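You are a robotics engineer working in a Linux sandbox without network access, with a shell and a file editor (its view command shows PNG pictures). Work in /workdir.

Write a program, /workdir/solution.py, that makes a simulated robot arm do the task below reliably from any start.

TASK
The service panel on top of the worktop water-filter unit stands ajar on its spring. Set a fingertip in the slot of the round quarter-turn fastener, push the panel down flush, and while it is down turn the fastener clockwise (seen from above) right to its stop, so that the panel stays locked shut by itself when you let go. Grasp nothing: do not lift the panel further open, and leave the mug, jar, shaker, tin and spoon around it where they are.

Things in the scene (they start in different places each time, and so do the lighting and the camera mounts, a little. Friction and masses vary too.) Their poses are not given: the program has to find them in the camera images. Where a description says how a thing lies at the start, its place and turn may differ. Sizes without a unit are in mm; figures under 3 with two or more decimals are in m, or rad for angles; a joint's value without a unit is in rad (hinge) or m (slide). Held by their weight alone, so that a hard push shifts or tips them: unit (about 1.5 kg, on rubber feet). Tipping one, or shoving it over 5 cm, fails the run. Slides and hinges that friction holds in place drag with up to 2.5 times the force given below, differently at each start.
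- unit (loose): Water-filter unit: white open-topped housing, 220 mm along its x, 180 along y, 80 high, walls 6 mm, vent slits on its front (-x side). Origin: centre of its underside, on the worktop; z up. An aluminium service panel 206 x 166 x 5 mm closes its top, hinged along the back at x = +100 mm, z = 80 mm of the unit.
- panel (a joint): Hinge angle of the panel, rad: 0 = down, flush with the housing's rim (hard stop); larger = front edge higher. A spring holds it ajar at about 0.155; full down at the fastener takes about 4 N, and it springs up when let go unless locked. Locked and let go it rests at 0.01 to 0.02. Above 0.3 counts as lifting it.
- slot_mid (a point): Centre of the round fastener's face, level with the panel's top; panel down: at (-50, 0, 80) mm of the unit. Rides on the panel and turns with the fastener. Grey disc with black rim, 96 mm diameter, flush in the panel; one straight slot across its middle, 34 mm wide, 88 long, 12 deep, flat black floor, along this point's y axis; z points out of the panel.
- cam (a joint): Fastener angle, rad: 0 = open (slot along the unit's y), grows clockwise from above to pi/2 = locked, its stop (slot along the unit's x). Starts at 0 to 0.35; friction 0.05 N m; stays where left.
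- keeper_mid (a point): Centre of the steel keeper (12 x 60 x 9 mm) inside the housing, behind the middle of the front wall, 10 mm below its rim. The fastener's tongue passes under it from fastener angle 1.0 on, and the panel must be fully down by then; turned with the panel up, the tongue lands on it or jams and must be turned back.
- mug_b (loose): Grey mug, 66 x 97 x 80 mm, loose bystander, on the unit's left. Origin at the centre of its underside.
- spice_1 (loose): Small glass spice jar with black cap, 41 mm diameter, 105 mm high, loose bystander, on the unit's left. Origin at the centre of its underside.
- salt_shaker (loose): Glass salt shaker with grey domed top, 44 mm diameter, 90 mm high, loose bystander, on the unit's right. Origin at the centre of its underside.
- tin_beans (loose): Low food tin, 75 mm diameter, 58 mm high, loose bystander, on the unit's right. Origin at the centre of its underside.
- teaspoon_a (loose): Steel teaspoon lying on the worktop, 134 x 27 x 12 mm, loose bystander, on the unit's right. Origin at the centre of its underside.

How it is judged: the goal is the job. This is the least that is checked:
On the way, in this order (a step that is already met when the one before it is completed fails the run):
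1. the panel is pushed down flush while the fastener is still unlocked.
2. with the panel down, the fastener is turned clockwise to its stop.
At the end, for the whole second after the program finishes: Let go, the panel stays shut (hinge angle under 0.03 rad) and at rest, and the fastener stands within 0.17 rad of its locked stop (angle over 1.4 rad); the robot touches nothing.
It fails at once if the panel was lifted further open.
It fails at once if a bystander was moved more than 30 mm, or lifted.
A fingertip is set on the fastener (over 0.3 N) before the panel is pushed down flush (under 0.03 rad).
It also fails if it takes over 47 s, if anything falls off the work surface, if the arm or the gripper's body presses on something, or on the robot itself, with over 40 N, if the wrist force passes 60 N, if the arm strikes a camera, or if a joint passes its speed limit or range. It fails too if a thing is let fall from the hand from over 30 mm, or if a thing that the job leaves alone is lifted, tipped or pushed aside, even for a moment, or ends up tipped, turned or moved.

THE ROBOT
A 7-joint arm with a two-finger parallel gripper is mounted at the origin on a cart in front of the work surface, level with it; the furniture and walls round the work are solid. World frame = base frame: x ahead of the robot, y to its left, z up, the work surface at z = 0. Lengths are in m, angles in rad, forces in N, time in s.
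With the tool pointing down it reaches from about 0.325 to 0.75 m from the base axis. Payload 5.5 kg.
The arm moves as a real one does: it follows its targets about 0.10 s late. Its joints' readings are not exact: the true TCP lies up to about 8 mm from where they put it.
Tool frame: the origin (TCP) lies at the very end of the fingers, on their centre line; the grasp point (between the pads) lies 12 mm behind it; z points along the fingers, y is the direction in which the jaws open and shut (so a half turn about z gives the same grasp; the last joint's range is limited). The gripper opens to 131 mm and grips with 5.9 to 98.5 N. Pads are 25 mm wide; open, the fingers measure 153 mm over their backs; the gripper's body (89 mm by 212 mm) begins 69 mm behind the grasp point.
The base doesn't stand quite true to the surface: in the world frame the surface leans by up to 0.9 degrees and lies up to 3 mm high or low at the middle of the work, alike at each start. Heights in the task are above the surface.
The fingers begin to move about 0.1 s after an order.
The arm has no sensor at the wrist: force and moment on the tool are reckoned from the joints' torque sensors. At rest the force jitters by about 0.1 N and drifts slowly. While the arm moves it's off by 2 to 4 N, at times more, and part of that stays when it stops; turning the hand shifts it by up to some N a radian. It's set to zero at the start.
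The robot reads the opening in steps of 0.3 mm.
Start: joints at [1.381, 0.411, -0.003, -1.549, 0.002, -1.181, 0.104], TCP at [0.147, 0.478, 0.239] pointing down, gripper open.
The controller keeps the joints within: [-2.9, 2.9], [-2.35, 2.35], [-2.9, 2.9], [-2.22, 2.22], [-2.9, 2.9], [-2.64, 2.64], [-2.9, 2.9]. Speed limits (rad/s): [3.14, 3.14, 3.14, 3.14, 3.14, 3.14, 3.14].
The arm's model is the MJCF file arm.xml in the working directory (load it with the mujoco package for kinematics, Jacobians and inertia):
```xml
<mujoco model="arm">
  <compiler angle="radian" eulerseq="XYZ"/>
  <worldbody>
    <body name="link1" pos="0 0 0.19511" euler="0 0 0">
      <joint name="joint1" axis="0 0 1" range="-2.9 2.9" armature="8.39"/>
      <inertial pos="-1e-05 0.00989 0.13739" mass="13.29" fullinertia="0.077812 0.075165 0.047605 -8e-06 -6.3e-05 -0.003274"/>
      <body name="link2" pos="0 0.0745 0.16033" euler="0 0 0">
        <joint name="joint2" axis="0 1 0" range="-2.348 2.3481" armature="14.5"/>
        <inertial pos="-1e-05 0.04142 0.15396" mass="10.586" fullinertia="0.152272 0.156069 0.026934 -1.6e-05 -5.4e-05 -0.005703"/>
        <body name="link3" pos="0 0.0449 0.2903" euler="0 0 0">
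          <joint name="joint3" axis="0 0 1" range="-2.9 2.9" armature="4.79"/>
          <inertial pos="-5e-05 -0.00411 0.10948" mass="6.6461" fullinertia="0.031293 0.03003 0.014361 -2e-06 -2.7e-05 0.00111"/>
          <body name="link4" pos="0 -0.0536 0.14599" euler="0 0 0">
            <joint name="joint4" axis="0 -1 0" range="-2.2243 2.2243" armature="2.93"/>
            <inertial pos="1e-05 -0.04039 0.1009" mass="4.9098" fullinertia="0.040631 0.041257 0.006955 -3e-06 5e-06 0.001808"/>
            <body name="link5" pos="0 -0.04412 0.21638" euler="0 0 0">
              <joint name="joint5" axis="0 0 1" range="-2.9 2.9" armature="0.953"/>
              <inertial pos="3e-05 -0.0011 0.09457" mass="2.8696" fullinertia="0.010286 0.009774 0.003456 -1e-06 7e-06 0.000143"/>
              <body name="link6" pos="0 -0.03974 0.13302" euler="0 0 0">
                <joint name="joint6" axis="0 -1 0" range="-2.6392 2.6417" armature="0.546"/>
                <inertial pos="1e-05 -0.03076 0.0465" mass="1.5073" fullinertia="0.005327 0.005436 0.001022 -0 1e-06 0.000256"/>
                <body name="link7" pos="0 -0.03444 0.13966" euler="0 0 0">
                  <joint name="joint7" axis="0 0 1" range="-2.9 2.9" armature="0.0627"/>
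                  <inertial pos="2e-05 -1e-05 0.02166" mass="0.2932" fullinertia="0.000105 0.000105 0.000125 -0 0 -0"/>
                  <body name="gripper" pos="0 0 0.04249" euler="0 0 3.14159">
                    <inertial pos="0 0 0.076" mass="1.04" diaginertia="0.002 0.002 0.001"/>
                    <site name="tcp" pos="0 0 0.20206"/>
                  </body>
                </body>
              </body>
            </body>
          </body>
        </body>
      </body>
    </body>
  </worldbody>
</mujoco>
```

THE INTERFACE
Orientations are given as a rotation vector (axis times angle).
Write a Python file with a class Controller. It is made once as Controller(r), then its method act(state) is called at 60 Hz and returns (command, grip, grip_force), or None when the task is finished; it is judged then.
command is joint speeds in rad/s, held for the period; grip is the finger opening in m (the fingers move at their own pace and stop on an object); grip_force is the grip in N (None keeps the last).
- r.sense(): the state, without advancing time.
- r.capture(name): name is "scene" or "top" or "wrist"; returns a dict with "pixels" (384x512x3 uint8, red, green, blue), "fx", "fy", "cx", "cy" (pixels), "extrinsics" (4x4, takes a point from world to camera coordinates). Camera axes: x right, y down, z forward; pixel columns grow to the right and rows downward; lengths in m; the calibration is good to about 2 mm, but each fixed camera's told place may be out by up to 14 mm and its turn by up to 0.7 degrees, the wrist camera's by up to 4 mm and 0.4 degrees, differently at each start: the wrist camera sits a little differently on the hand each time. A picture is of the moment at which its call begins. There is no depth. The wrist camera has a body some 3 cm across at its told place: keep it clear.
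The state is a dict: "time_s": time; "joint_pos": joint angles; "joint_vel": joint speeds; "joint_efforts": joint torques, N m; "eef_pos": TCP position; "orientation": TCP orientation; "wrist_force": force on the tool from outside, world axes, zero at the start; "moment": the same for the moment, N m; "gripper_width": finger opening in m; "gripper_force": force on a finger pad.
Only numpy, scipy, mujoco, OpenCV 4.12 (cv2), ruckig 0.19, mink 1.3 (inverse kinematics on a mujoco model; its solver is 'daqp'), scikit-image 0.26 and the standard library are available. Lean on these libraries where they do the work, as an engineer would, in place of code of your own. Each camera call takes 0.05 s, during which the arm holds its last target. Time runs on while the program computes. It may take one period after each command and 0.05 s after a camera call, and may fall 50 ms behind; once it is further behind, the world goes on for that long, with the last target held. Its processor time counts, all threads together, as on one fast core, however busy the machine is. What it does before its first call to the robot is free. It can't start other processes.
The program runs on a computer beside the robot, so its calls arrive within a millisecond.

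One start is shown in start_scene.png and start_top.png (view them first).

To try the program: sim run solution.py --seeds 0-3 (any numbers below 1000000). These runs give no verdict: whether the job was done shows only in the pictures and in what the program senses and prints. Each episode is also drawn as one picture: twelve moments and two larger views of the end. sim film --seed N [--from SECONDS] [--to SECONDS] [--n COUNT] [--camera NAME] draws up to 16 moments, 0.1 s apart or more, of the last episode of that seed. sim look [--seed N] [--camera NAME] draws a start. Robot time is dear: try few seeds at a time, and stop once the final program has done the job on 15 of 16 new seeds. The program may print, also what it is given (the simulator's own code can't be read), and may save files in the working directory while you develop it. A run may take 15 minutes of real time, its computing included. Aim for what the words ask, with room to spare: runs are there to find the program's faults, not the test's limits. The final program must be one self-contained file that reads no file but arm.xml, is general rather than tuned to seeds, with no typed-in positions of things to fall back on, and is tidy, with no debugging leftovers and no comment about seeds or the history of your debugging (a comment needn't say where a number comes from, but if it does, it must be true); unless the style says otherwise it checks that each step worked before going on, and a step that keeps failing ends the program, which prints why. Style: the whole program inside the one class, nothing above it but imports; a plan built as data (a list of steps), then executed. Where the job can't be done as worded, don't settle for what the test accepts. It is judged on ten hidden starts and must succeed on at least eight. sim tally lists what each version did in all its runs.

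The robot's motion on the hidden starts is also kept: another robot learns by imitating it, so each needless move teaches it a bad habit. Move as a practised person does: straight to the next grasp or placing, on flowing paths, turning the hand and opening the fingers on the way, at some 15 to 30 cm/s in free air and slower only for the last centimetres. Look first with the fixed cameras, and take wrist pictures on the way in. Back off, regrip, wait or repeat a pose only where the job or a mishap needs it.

```bash
cd /workdir; ls -la; cat arm.xml | head -5; sim --help; nproc
```

View /workdir/start_scene.png

View /workdir/start_top.png

```text
total 564
drwxr-xr-x  3 agent agent   4096 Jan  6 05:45 .
drwxr-xr-x 23 root  root    4096 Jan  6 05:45 ..
-rw-r--r--  1 agent agent   2440 Jan  1  1970 arm.xml
drwxr-xr-x  2 agent agent   4096 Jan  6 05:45 pics
-rw-r--r--  1 agent agent 264935 Jan  1  1970 start_scene.png
-rw-r--r--  1 agent agent 293421 Jan  1  1970 start_top.png
<mujoco model="arm">
  <compiler angle="radian" eulerseq="XYZ"/>
  <worldbody>
    <body name="link1" pos="0 0 0.19511" euler="0 0 0">
      <joint name="joint1" axis="0 0 1" range="-2.9 2.9" armature="8.39"/>
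usage: sim [-h] {run,look,film,tally} ...

positional arguments:
  {run,look,film,tally}

options:
  -h, --help            show this help message and exit
4
```

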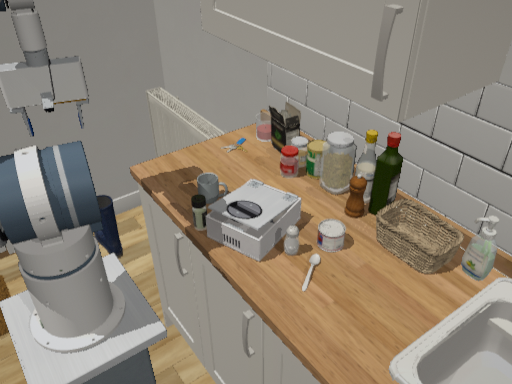

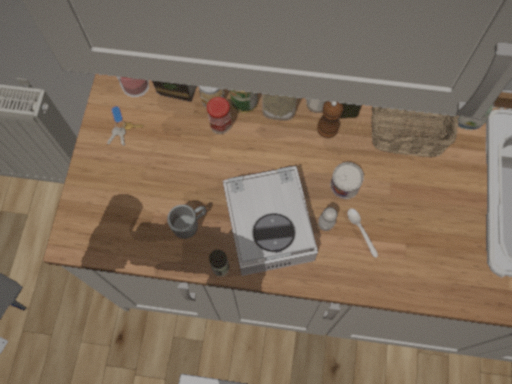

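```bash
cd /workdir; for c in run look film tally; do sim $c --help; done; ls pics
cat > probe.py <<'E'
import numpy as np, pickle, time
class Controller:
    def __init__(s,r):
        d={n:r.capture(n) for n in ("scene","top","wrist")}
        d['state']=r.sense()
        np.set_printoptions(precision=4,suppress=True)
        for n in ("scene","top","wrist"):
            c=d[n]; print(n,c['fx'],c['fy'],c['cx'],c['cy']); print(np.linalg.inv(c['extrinsics']))
        print(d['state'])
        pickle.dump(d,open('data/start_%d.pkl'%time.time_ns(),'wb'))
    def act(s,st): return None
E
mkdir -p data; sim run probe.py --seeds 0-1; ls data pics
```

```text
usage: sim run [-h] [--seeds SEEDS] [--film] program

positional arguments:
  program

options:
  -h, --help     show this help message and exit
  --seeds SEEDS
  --film
usage: sim look [-h] [--seed SEED] [--camera CAMERA]

options:
  -h, --help       show this help message and exit
  --seed SEED
  --camera CAMERA
usage: sim film [-h] [--seed SEED] [--from START] [--to STOP] [--n N]
                [--camera CAMERA]

options:
  -h, --help       show this help message and exit
  --seed SEED
  --from START
  --to STOP
  --n N
  --camera CAMERA
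usage: sim tally [-h] [program]

positional arguments:
  program

options:
  -h, --help  show this help message and exit
seed 0: ran (1.45 s)
  peaks (forces smoothed over 0.04 s; joint_speed as a share of its limit): {'wrist_N': 0.13, 'joint_speed': 0.0}
  printed:
    scene 464.43100866969615 464.43100866969615 253.64217771785945 193.1343038989009
    [[ 0.8157 -0.3563  0.4557 -0.0772]
     [-0.578  -0.4713  0.6661 -0.8353]
     [-0.0225 -0.8068 -0.5904  0.877 ]
     [ 0.      0.      0.      1.    ]]
    top 558.2873266752687 558.2873266752687 257.37465745597405 195.4094503444392
    [[ 0.1911 -0.9181  0.3471  0.0996]
     [-0.9816 -0.18    0.0645 -0.0124]
     [ 0.0033 -0.353  -0.9356  1.324 ]
     [ 0.      0.      0.      1.    ]]
    wrist 295.3570224547086 295.3570224547086 251.64555286462078 189.27430682759928
    [[ 0.9564 -0.2834 -0.0705  0.1419]
     [-0.292  -0.9287 -0.2284  0.5492]
     [-0.0008  0.239  -0.971   0.4179]
     [ 0.      0.      0.      1.    ]]
    {'time_s': 0.15, 'joint_pos': array([ 1.3805,  0.4114, -0.0022, -1.5558,  0.0027, -1.1811,  0.1039]), 'joint_vel': array([-0.0014, -0.0011,  0.0003, -0.0008,  0.0007, -0.0007,  0.0007]), 'joint_efforts': array([  0.7425, -83.7995,  -4.5984,  21.9964,  -1.7908,   0.107 ,
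             0.0506]), 'eef_pos': array([0.1451, 0.4749, 0.2362]), 'orientation': array([ 2.5232,  1.8659, -0.0095]), 'wrist_force': array([ 0.1202, -0.18  , -0.0261]), 'moment': array([-0.04  , -0.0371,  0.0106]), 'gripper_force': 0.0, 'gripper_width': 0.13104}
seed 1: ran (1.45 s)
  peaks (forces smoothed over 0.04 s; joint_speed as a share of its limit): {'wrist_N': 0.13, 'joint_speed': 0.0}
  printed:
    scene 464.43100866969615 464.43100866969615 253.64217771785945 193.1343038989009
    [[ 0.8214 -0.3303  0.465  -0.0575]
     [-0.5703 -0.4848  0.6631 -0.8145]
     [ 0.0065 -0.8099 -0.5866  0.8722]
     [ 0.      0.      0.      1.    ]]
    top 558.2873266752687 558.2873266752687 257.37465745597405 195.4094503444392
    [[ 0.1651 -0.9313  0.3248  0.0896]
     [-0.9862 -0.1515  0.0669 -0.0201]
     [-0.0131 -0.3314 -0.9434  1.313 ]
     [ 0.      0.      0.      1.    ]]
    wrist 295.3570224547086 295.3570224547086 251.64555286462078 189.27430682759928
    [[ 0.9564 -0.2834 -0.0705  0.1419]
     [-0.292  -0.9287 -0.2284  0.5492]
     [-0.0008  0.239  -0.971   0.4179]
     [ 0.      0.      0.      1.    ]]
    {'time_s': 0.15, 'joint_pos': array([ 1.3805,  0.4114, -0.0022, -1.5558,  0.0027, -1.1811,  0.1039]), 'joint_vel': array([-0.0007, -0.0003,  0.0007,  0.0018, -0.0008,  0.0021, -0.    ]), 'joint_efforts': array([  0.5758, -83.7229,  -4.8365,  22.0573,  -1.9112,  -0.0291,
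             0.0076]), 'eef_pos': array([0.1451, 0.4749, 0.2362]), 'orientation': array([ 2.5232,  1.8659, -0.0095]), 'wrist_force': array([-0.2384,  0.0072, -0.0178]), 'moment': array([-0.0115,  0.0132,  0.0135]), 'gripper_force': 0.0, 'gripper_width': 0.13104}
2 run
data:
start_1799214328804292006.pkl
start_1799214328825948438.pkl

pics:
```

```bash
cd /workdir; sim run probe.py --seeds 2-11 >/dev/null; ls data pics; cat > v.py <<'E'
import pickle,glob,cv2,numpy as np
fs=sorted(glob.glob('data/start_*'))
D=[pickle.load(open(f,'rb')) for f in fs]
for n in('top','scene'):
    ims=[d[n]['pixels'][...,::-1] for d in D]
    cv2.imwrite(n+'s.png',np.vstack([np.hstack(ims[i*4:i*4+4]) for i in range(3)]))
d=D[0]
cv2.imwrite('z.png',np.hstack([cv2.resize(d['top']['pixels'][140:300,190:350,::-1],None,fx=5,fy=5,interpolation=cv2.INTER_CUBIC),cv2.resize(d['scene']['pixels'][140:300,170:330,::-1],None,fx=5,fy=5,interpolation=cv2.INTER_CUBIC)]))
cv2.imwrite('w.png',cv2.resize(d['wrist']['pixels'][...,::-1],None,fx=2,fy=2))
E
python v.py
```

View /workdir/tops.png

View /workdir/z.png

View /workdir/w.png

View /workdir/scenes.png

```text
data:
start_1799214328804292006.pkl
start_1799214328825948438.pkl
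start_1799214350233771626.pkl
start_1799214350249490161.pkl
start_1799214350731206977.pkl
start_1799214350815863843.pkl
start_1799214355693723959.pkl
start_1799214355835688852.pkl
start_1799214355865775847.pkl
start_1799214355982732349.pkl
start_1799214359552957980.pkl
start_1799214360467747970.pkl

pics:
```

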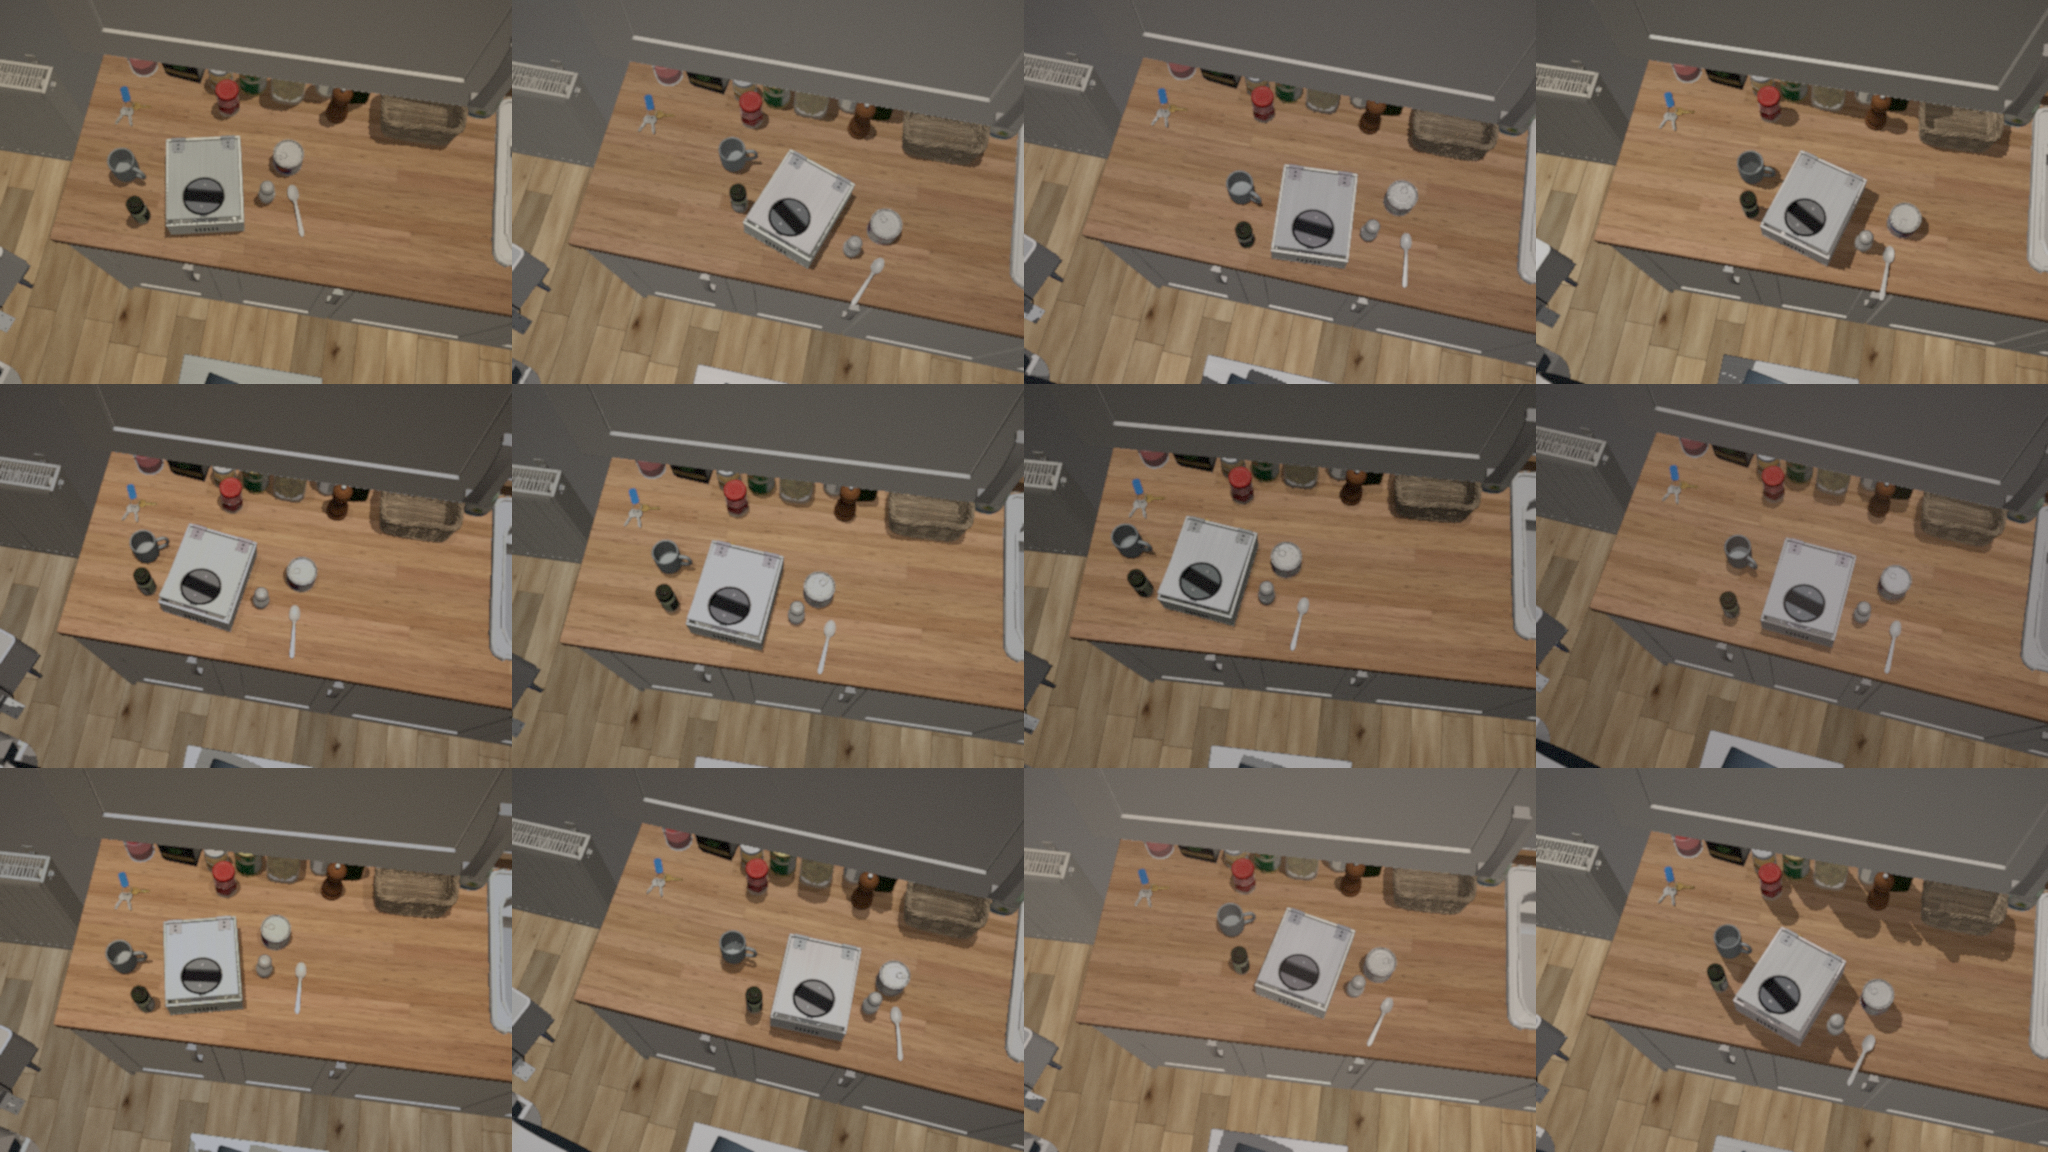

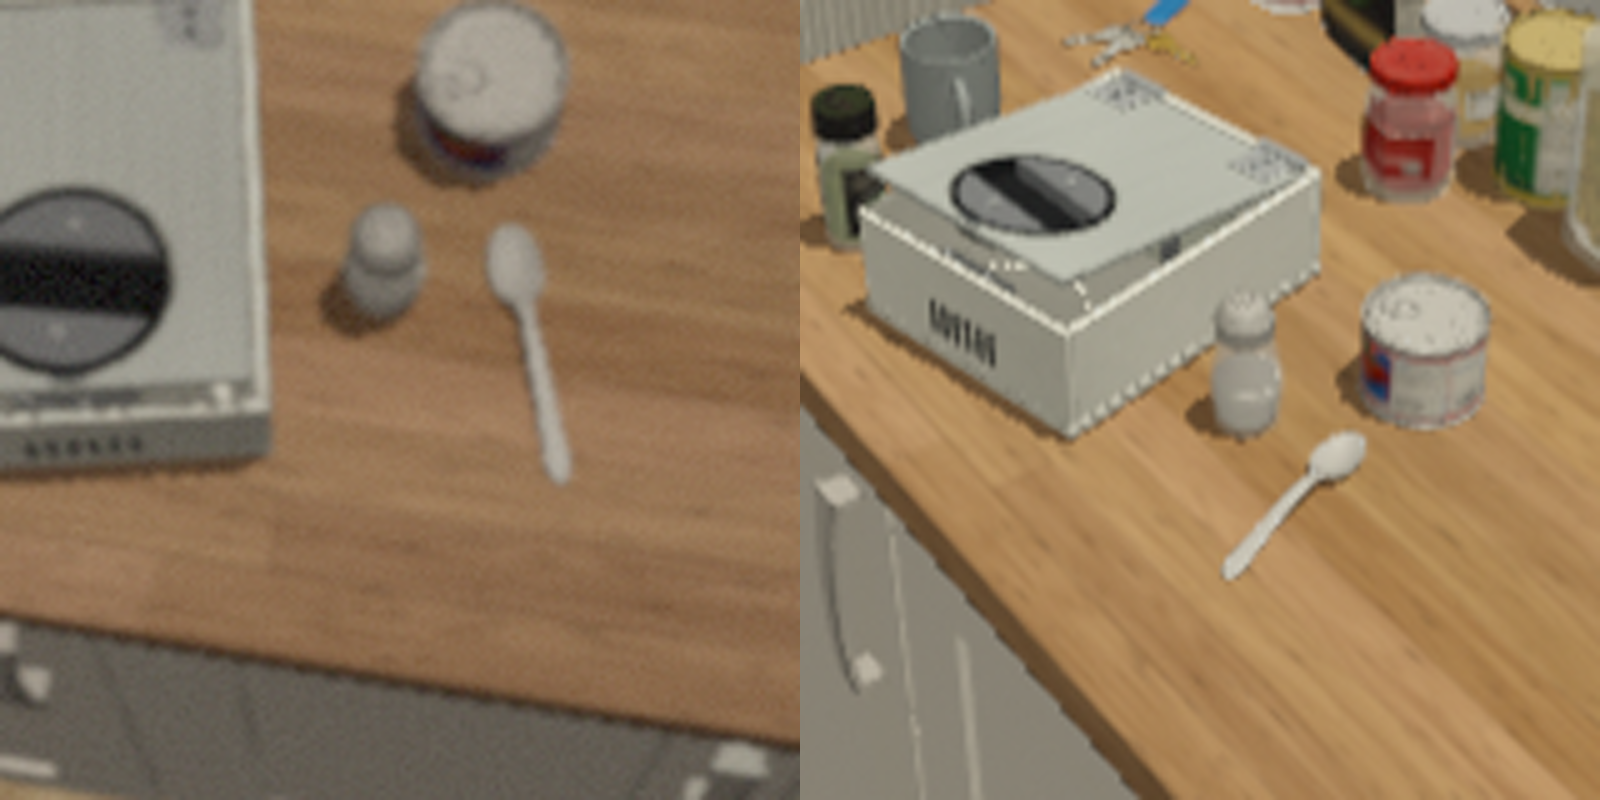

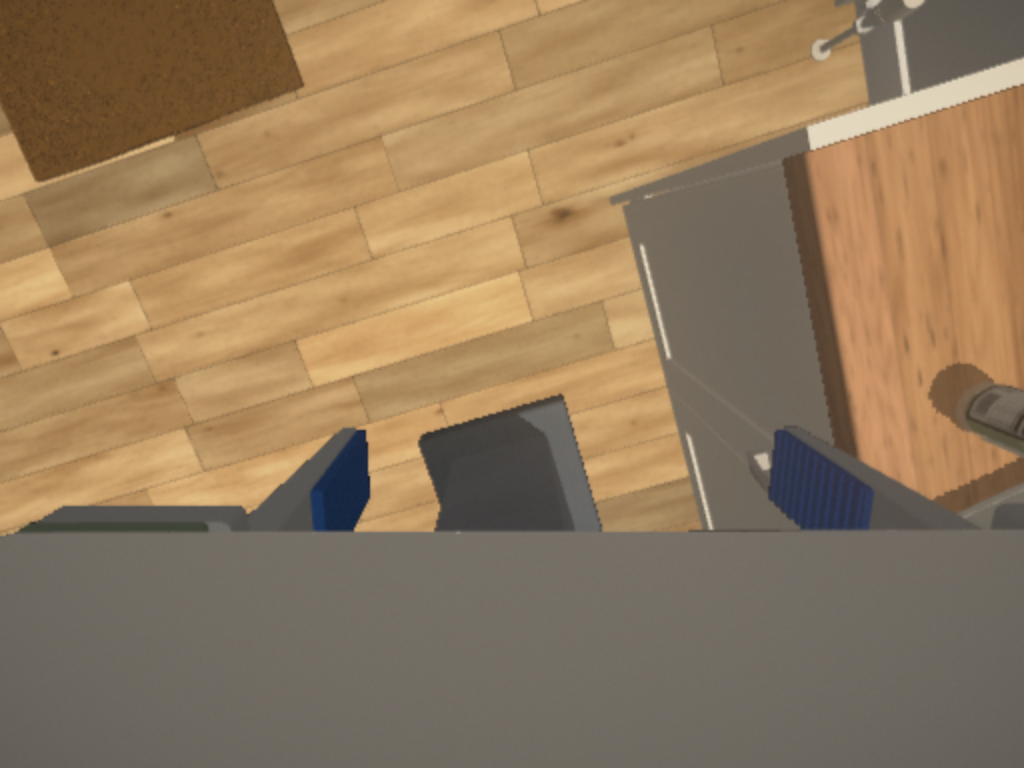

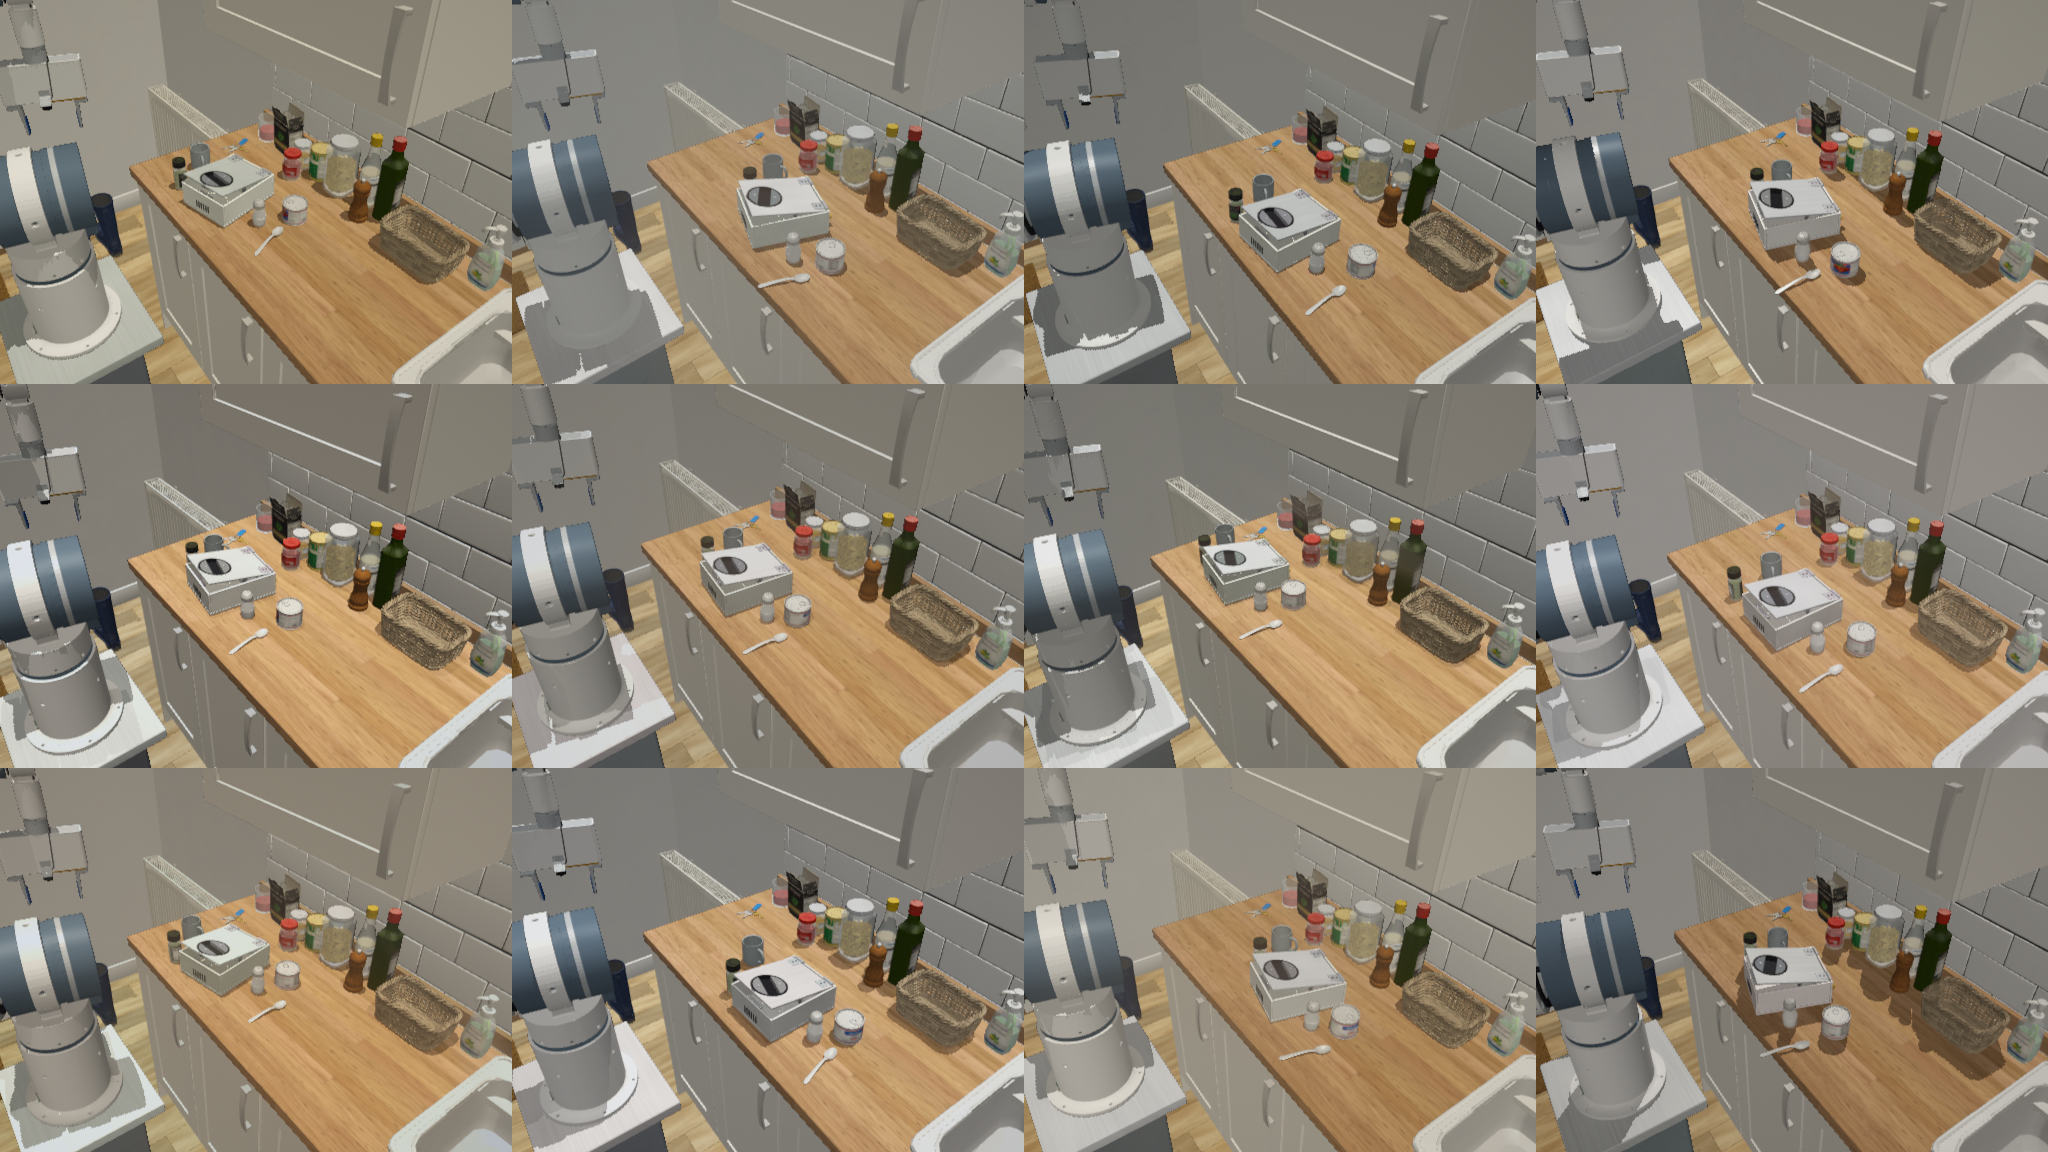

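```bash
cd /workdir; cat > v2.py <<'E'
import pickle,glob,cv2,numpy as np
from scipy.spatial.transform import Rotation as R
np.set_printoptions(precision=4,suppress=True)
D=[pickle.load(open(f,'rb')) for f in sorted(glob.glob('data/start_*'))]
rows=[]
for d in D[:8]:
    c=d['wrist'];s=d['state']
    T=np.eye(4);T[:3,:3]=R.from_rotvec(s['orientation']).as_matrix();T[:3,3]=s['eef_pos']
    M=c['extrinsics']@T
    print(np.linalg.inv(M)[:3].ravel())
    K=8
    im=cv2.resize(c['pixels'][...,::-1],None,fx=K,fy=K,interpolation=cv2.INTER_CUBIC)
    for y in(-.0655,.0655):
      for x in(-.0125,.0125):
        for z in (0,-.024):
          p=M@[x,y,z,1];u=c['fx']*p[0]/p[2]+c['cx'];v=c['fy']*p[1]/p[2]+c['cy']
          cv2.circle(im,(int((u+.5)*K),int((v+.5)*K)),3,(0,0,255),-1)
    rows.append(np.hstack([im[200*K:275*K,135*K:195*K],im[200*K:275*K,378*K:445*K]]))
cv2.imwrite('z.png',np.vstack([np.hstack(rows[i*2:i*2+2]) for i in range(3)]))
E
python v2.py
```

View /workdir/z.png

```text
[ 0.001  -0.9726 -0.2324  0.0688  1.      0.0009  0.0003 -0.025  -0.0001
 -0.2324  0.9726 -0.1822]
[ 0.001  -0.9726 -0.2324  0.0688  1.      0.0009  0.0003 -0.025  -0.0001
 -0.2324  0.9726 -0.1822]
[ 0.0009 -0.9726 -0.2324  0.0688  1.      0.0009  0.0003 -0.025  -0.0001
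 -0.2324  0.9726 -0.1822]
[ 0.001  -0.9726 -0.2324  0.0688  1.      0.0009  0.0003 -0.025  -0.0001
 -0.2324  0.9726 -0.1822]
[ 0.001  -0.9726 -0.2323  0.0688  1.      0.0009  0.0003 -0.025  -0.0001
 -0.2323  0.9726 -0.1822]
[ 0.0009 -0.9726 -0.2324  0.0688  1.      0.0009  0.0003 -0.025  -0.0001
 -0.2324  0.9726 -0.1822]
[ 0.001  -0.9726 -0.2324  0.0688  1.      0.0009  0.0003 -0.025  -0.0001
 -0.2324  0.9726 -0.1822]
[ 0.001  -0.9726 -0.2323  0.0688  1.      0.0009  0.0003 -0.025  -0.0001
 -0.2323  0.9726 -0.1822]
```

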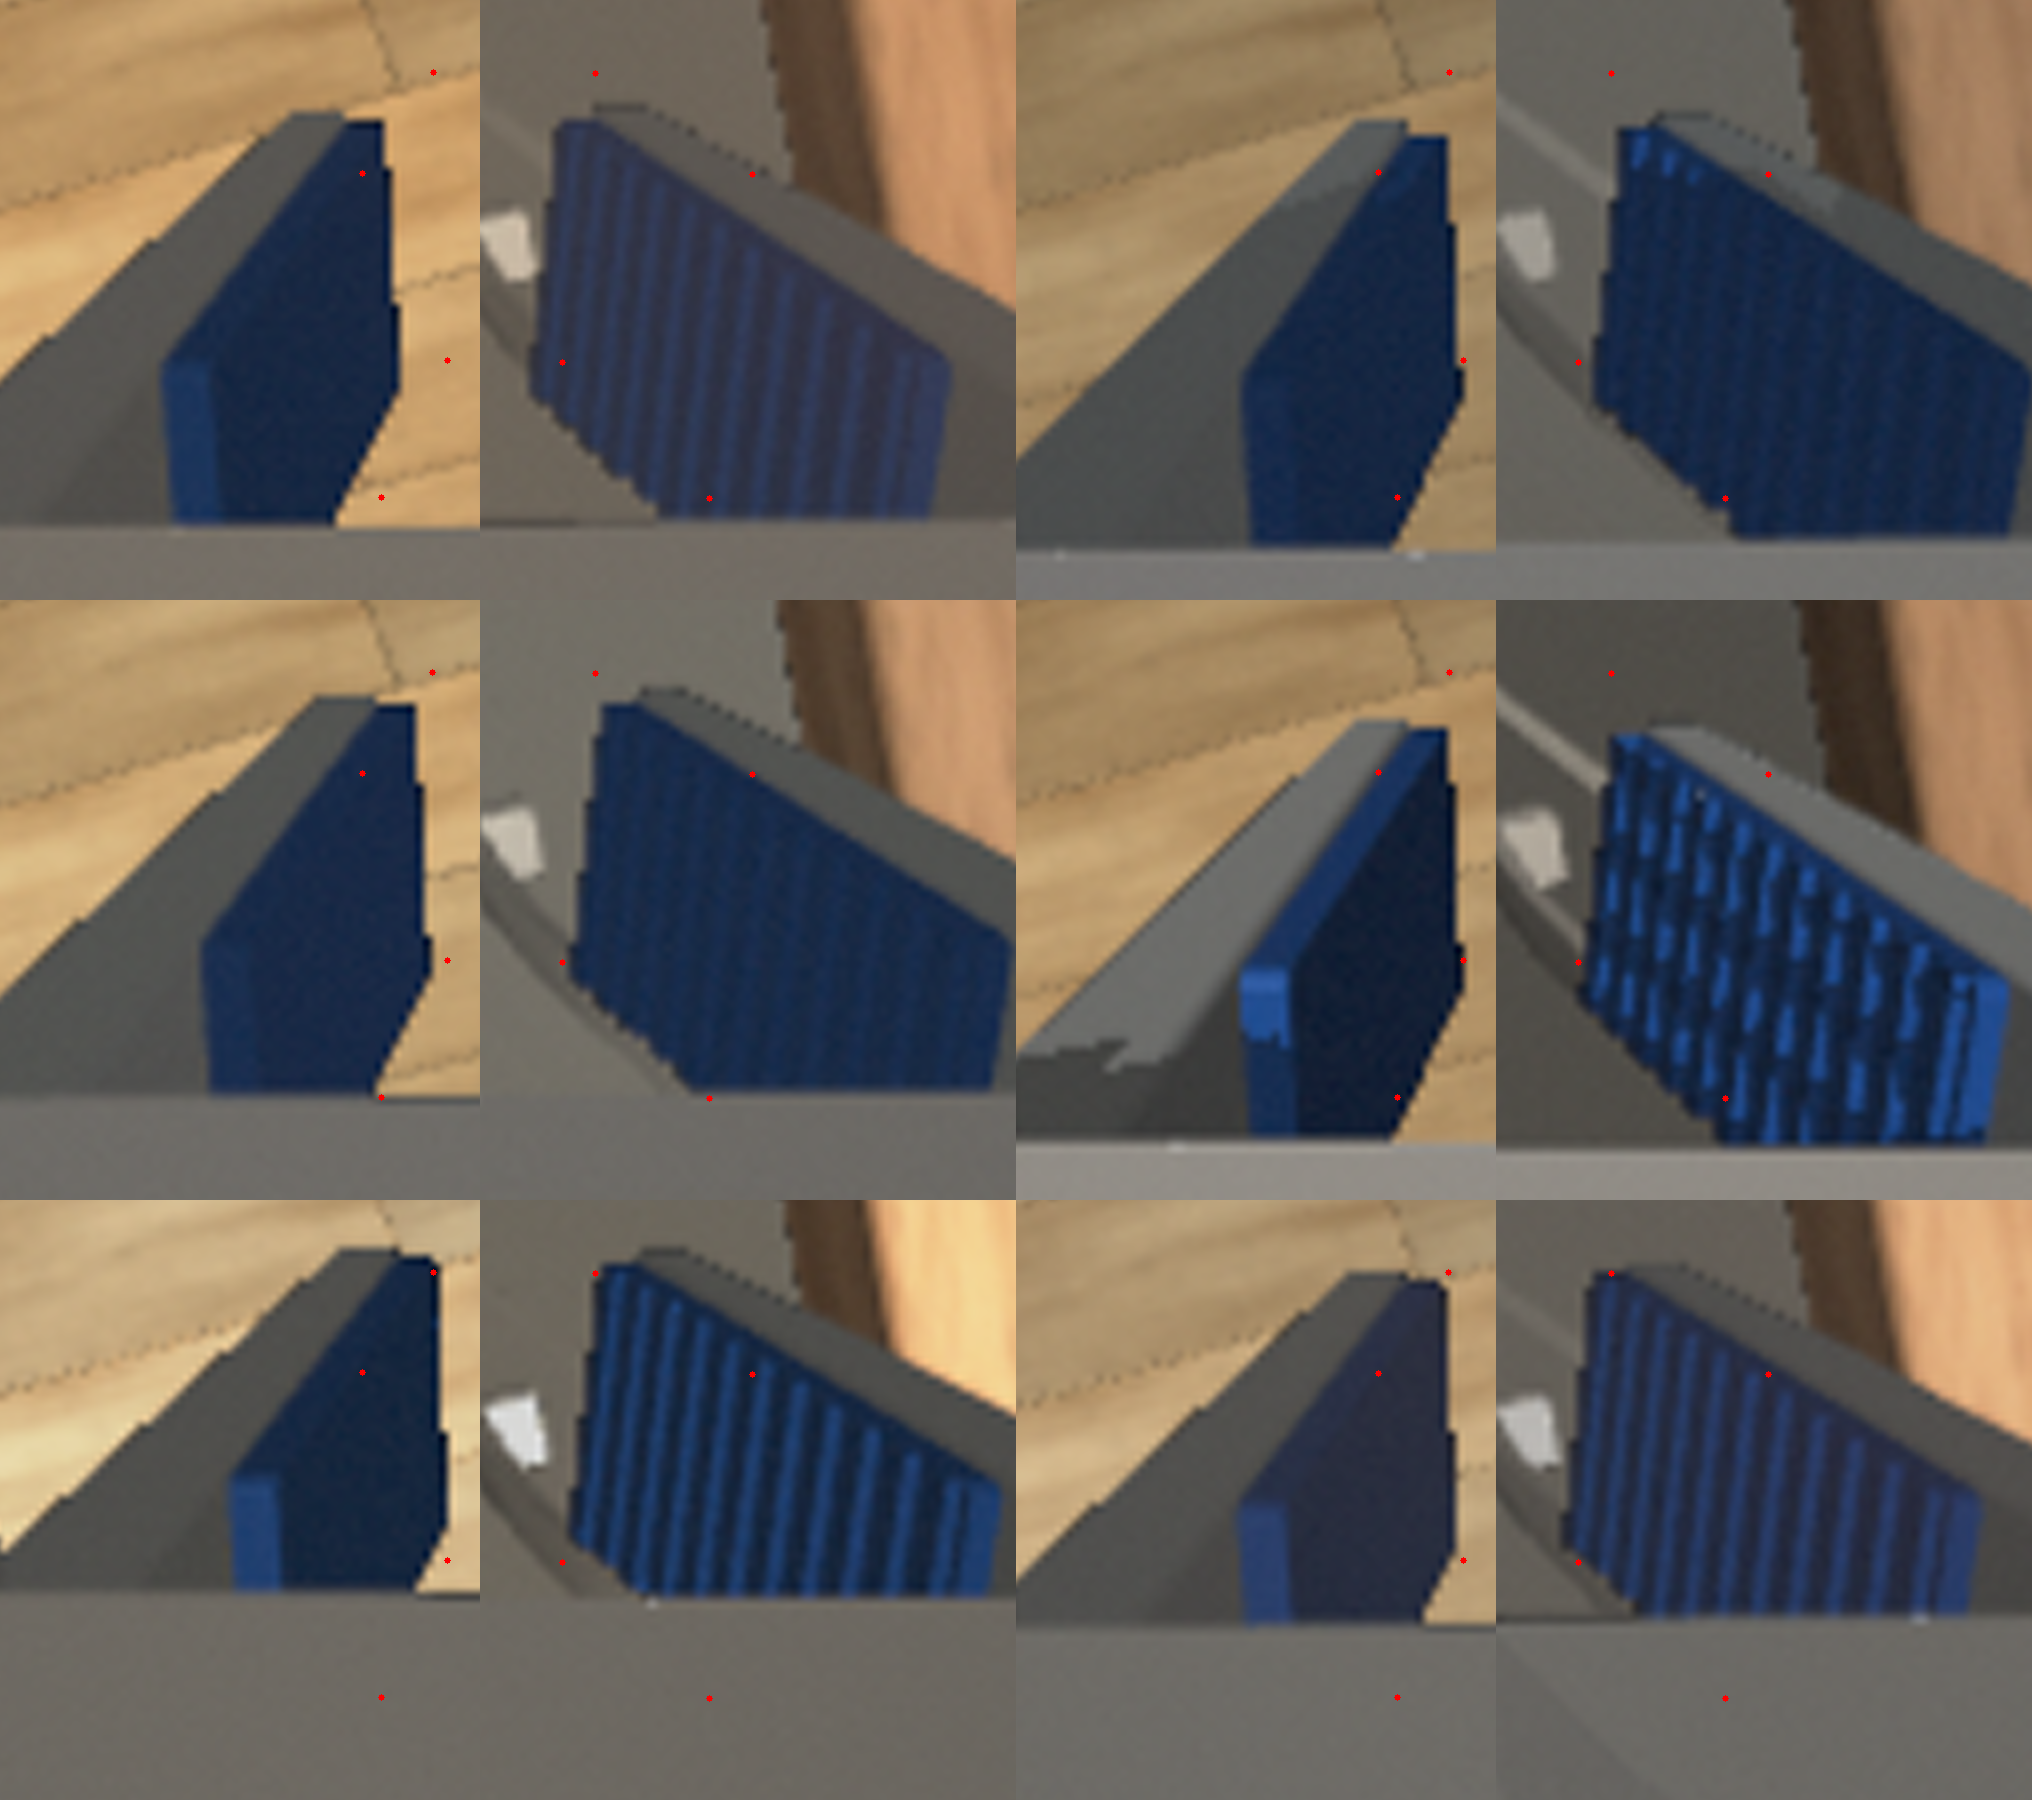

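```bash
cd /workdir; cat > p1.py <<'E'
import pickle,glob,cv2,numpy as np,time
from scipy.spatial.transform import Rotation as R
from scipy.optimize import least_squares
np.set_printoptions(precision=4,suppress=True,linewidth=200)
D=[pickle.load(open(f,'rb')) for f in sorted(glob.glob('data/start_*'))]
def proj(c,P,E=None):
    E=c['extrinsics'] if E is None else E
    p=P@E[:3,:3].T+E[:3,3]
    return p[...,:2]/p[...,2:]*[c['fx'],c['fy']]+[c['cx'],c['cy']]
def samp(im,uv):
    return cv2.remap(im,uv.astype(np.float32),None,cv2.INTER_LINEAR,borderMode=cv2.BORDER_REPLICATE)
def rot(yaw,t): return R.from_euler('ZY',[yaw,t]).as_matrix()
def find(c):
    im=c['pixels'].min(2).astype(np.float32)
    st=.003
    X,Y=np.meshgrid(np.arange(.25,.85,st),np.arange(-.6,.6,st),indexing='ij')
    G=np.dstack([X,Y,np.full_like(X,.103)])
    m=samp(im,proj(c,G))
    a,b=np.mgrid[-18:19,-18:19]*st; r=np.hypot(a,b)
    best=(-1,)
    for an in np.arange(0,np.pi,np.pi/18):
        t=np.where(r>.048,1,np.where((r>.045)|(abs(a*np.cos(an)+b*np.sin(an))<.017),.1,.5)).astype(np.float32)
        s=cv2.matchTemplate(m,cv2.GaussianBlur(t,(0,0),.8),cv2.TM_CCOEFF_NORMED)
        _,v,_,(j,i)=cv2.minMaxLoc(s)
        if v>best[0]: best=(v,G[i+18,j+18],an,s,i,j)
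    v,p,an,s,i,j=best; s=s.copy(); s[max(i-10,0):i+10,max(j-10,0):j+10]=0
    a,b=np.mgrid[-.075:.175:.0025,-.11:.11:.0025]; L=np.dstack([a,b,0*a])
    ins=(abs(a-.05)<.103)&(abs(b)<.083)
    ys=np.arange(-np.pi,np.pi,.1)
    sc=[samp(im,proj(c,p+L[::3,::3]@rot(y,.155).T))[ins[::3,::3]].mean() for y in ys]
    y0=y=ys[np.argmax(sc)]
    for k in range(2):
        m=samp(im,proj(c,p+L@rot(y,.155).T))
        g=cv2.Scharr(m,-1,0,1)+1j*cv2.Scharr(m,-1,1,0)
        g=g[np.hypot(a,b)>.055]
        y+=np.angle(np.sum(g**4/(abs(g)**2+1e-6)))/4
    return v,s.max(),p,an,y0,y,m
def cal(d):
    c=d['wrist'];s=d['state']
    T=np.eye(4);T[:3,:3]=R.from_rotvec(s['orientation']).as_matrix();T[:3,3]=s['eef_pos']
    M=c['extrinsics']@T
    px=c['pixels'].astype(np.float32)
    blue=(px[...,2]-px[...,:2].max(2)>0.15*px[...,2]+3).astype(np.uint8)
    blue=cv2.morphologyEx(blue,cv2.MORPH_OPEN,np.ones((2,2)) if 0 else np.ones((3,3)))
    n,lab,st,ce=cv2.connectedComponentsWithStats(blue)
    obs=[];dirs=[];pts=[]
    for sg in(-1,1):
        y=sg*s['gripper_width']/2
        u,v=proj(c,np.array([0,y,-.025]),M).round().astype(int)
        w=lab[v-12:v+12,u-12:u+12]; k=np.bincount(w[w>0]).argmax()
        uv=np.argwhere(lab==k)[:,::-1]
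        for x,dd in ((1,(0,-1)),(1,(-sg,-.5)),(-1,(-sg,.1)),(-1,(-sg,.35))):
            dd=np.array(dd)/np.hypot(*dd); obs.append((uv@dd).max()+.3);dirs.append(dd);pts.append([x,y,0])
    obs,dirs,pts=map(np.array,(obs,dirs,pts))
    f=lambda p:(proj(c,pts*[p[3],1,1]+p[:3],M)*dirs).sum(1)-obs
    r=least_squares(f,[0,0,0,.012]); return r.x*1e3,r.fun,st[1:,4]
ms=[]
for d in D:
    t=time.time();o=find(d['top']);t=time.time()-t;o2=find(d['scene'])
    print(np.r_[o[0],o[1],o[2][:2],o[3:6]],np.r_[o2[0],o2[1],o2[2][:2],o2[3:6]],round(t,3));ms.append(o[-1])
for d in D: print(*cal(d))
cv2.imwrite('z.png',cv2.resize(np.vstack([np.hstack(ms[:6]),np.hstack(ms[6:])]),None,fx=3,fy=3))
E
python p1.py
```

View /workdir/z.png

```text
[0.9271 0.685  0.487  0.189  0.     0.1584 0.2297] [0.8357 0.6124 0.502  0.177  0.     0.2584 0.315 ] 0.06
[ 0.9542  0.5865  0.511   0.018   2.4435 -0.3416 -0.338 ] [ 0.8756  0.6557  0.508   0.03    2.4435 -0.3416 -0.338 ] 0.045
[ 0.9332  0.6195  0.469  -0.03    0.      0.0584  0.0715] [ 0.8428  0.6915  0.463  -0.021   0.      0.0584  0.1395] 0.035
[ 0.9522  0.5937  0.493   0.027   2.618  -0.2416 -0.279 ] [ 0.884   0.6561  0.475   0.042   2.618  -0.2416 -0.2856] 0.037
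[ 0.9451  0.58    0.502   0.186   2.7925 -0.1416 -0.1328] [ 0.8356  0.6035  0.499   0.189   2.9671 -0.1416 -0.1165] 0.035
[ 0.9462  0.7227  0.469   0.132   2.9671 -0.0416 -0.1049] [ 0.8554  0.6074  0.472   0.141   2.9671 -0.0416 -0.0811] 0.038
[ 0.9402  0.6755  0.502   0.228   2.618  -0.1416 -0.1278] [ 0.8369  0.6402  0.499   0.228   2.7925 -0.1416 -0.1363] 0.038
[ 0.9524  0.608   0.472   0.012   2.9671 -0.0416 -0.0177] [ 0.8647  0.6783  0.481   0.036   2.9671 -0.0416  0.0022] 0.036
[0.9232 0.6386 0.499  0.174  0.     0.2584 0.2041] [0.787  0.6517 0.511  0.177  0.1745 0.2584 0.2634] 0.039
[ 0.9371  0.6291  0.493  -0.039   2.7925  0.0584  0.0158] [ 0.8514  0.6244  0.478  -0.024   2.7925  0.0584  0.0829] 0.038
[ 0.9481  0.6044  0.517   0.      2.7925 -0.2416 -0.2395] [ 0.8615  0.6911  0.535   0.018   2.7925 -0.2416 -0.2415] 0.036
[ 0.9539  0.6529  0.454   0.081   2.4435 -0.3416 -0.3077] [ 0.8778  0.6412  0.454   0.072   2.4435 -0.3416 -0.3248] 0.038
[-2.0949 -3.4934 -3.2908 11.5927] [ 0.089   0.1134 -0.0936 -0.0117 -0.096  -0.1103  0.1128 -0.0113] [1020 1688]
[-3.1683  0.2037 -2.8866 11.5023] [ 0.5513  0.3573 -0.2266 -0.1085 -0.6323 -0.1833  0.0163  0.1622] [ 979 1856]
[-0.4187 -0.6939 -3.5128 11.3267] [ 0.0936  0.2916 -0.1083 -0.1697 -0.0845 -0.3678  0.3108  0.031 ] [ 967 1756]
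[-3.4338 -0.0192 -1.395  11.2923] [-0.4033  0.076  -0.102   0.0332  0.4179 -0.1313  0.2148 -0.0989] [ 979 1809]
[ 1.9664  0.1455 -0.804  11.7491] [-0.4115 -0.3743  0.0375  0.3247  0.4069  0.4532 -0.2674 -0.1606] [ 808 1485]
[ 0.3969 -0.7956 -0.0668 11.7224] [ 0.5447  0.3961 -0.1865 -0.1888 -0.6286 -0.2183 -0.0242  0.2391] [1477  793]
[-0.7542 -1.7751 -2.9878 11.1859] [ 0.6414  0.1132  0.2223 -0.3439 -0.5398 -0.4279  0.3478  0.0509] [1692  968]
[-1.1112  0.1766 -5.2352 11.5744] [ 0.5583  0.3545 -0.1947 -0.1396 -0.6223 -0.2304  0.0703  0.1513] [1004 1895]
[-1.6827 -2.0544 -3.2719 11.5043] [-0.3932 -0.3357  0.0945  0.2269  0.4225  0.3049 -0.1196 -0.1717] [ 994 1746]
[ -1.2015  -7.3433 -20.0681   8.6787] [ 13.6945   6.608   -2.6519  -3.5965 -14.4971  -5.177    1.5022   3.454 ] [1793  150   14]
[-2.9049 -3.4982 -0.592  11.5029] [ 0.0752  0.1143 -0.1263  0.0219 -0.1    -0.0594  0.0568 -0.002 ] [ 962 1632]
[-3.8698  0.6437 -0.8821 11.5587] [-0.4072 -0.1898  0.0676  0.1132  0.4133  0.206  -0.1446 -0.0488] [ 958 1776]
[ WARN:0@1.483] global loadsave.cpp:1063 imwrite_ Unsupported depth image for selected encoder is fallbacked to CV_8U.
```

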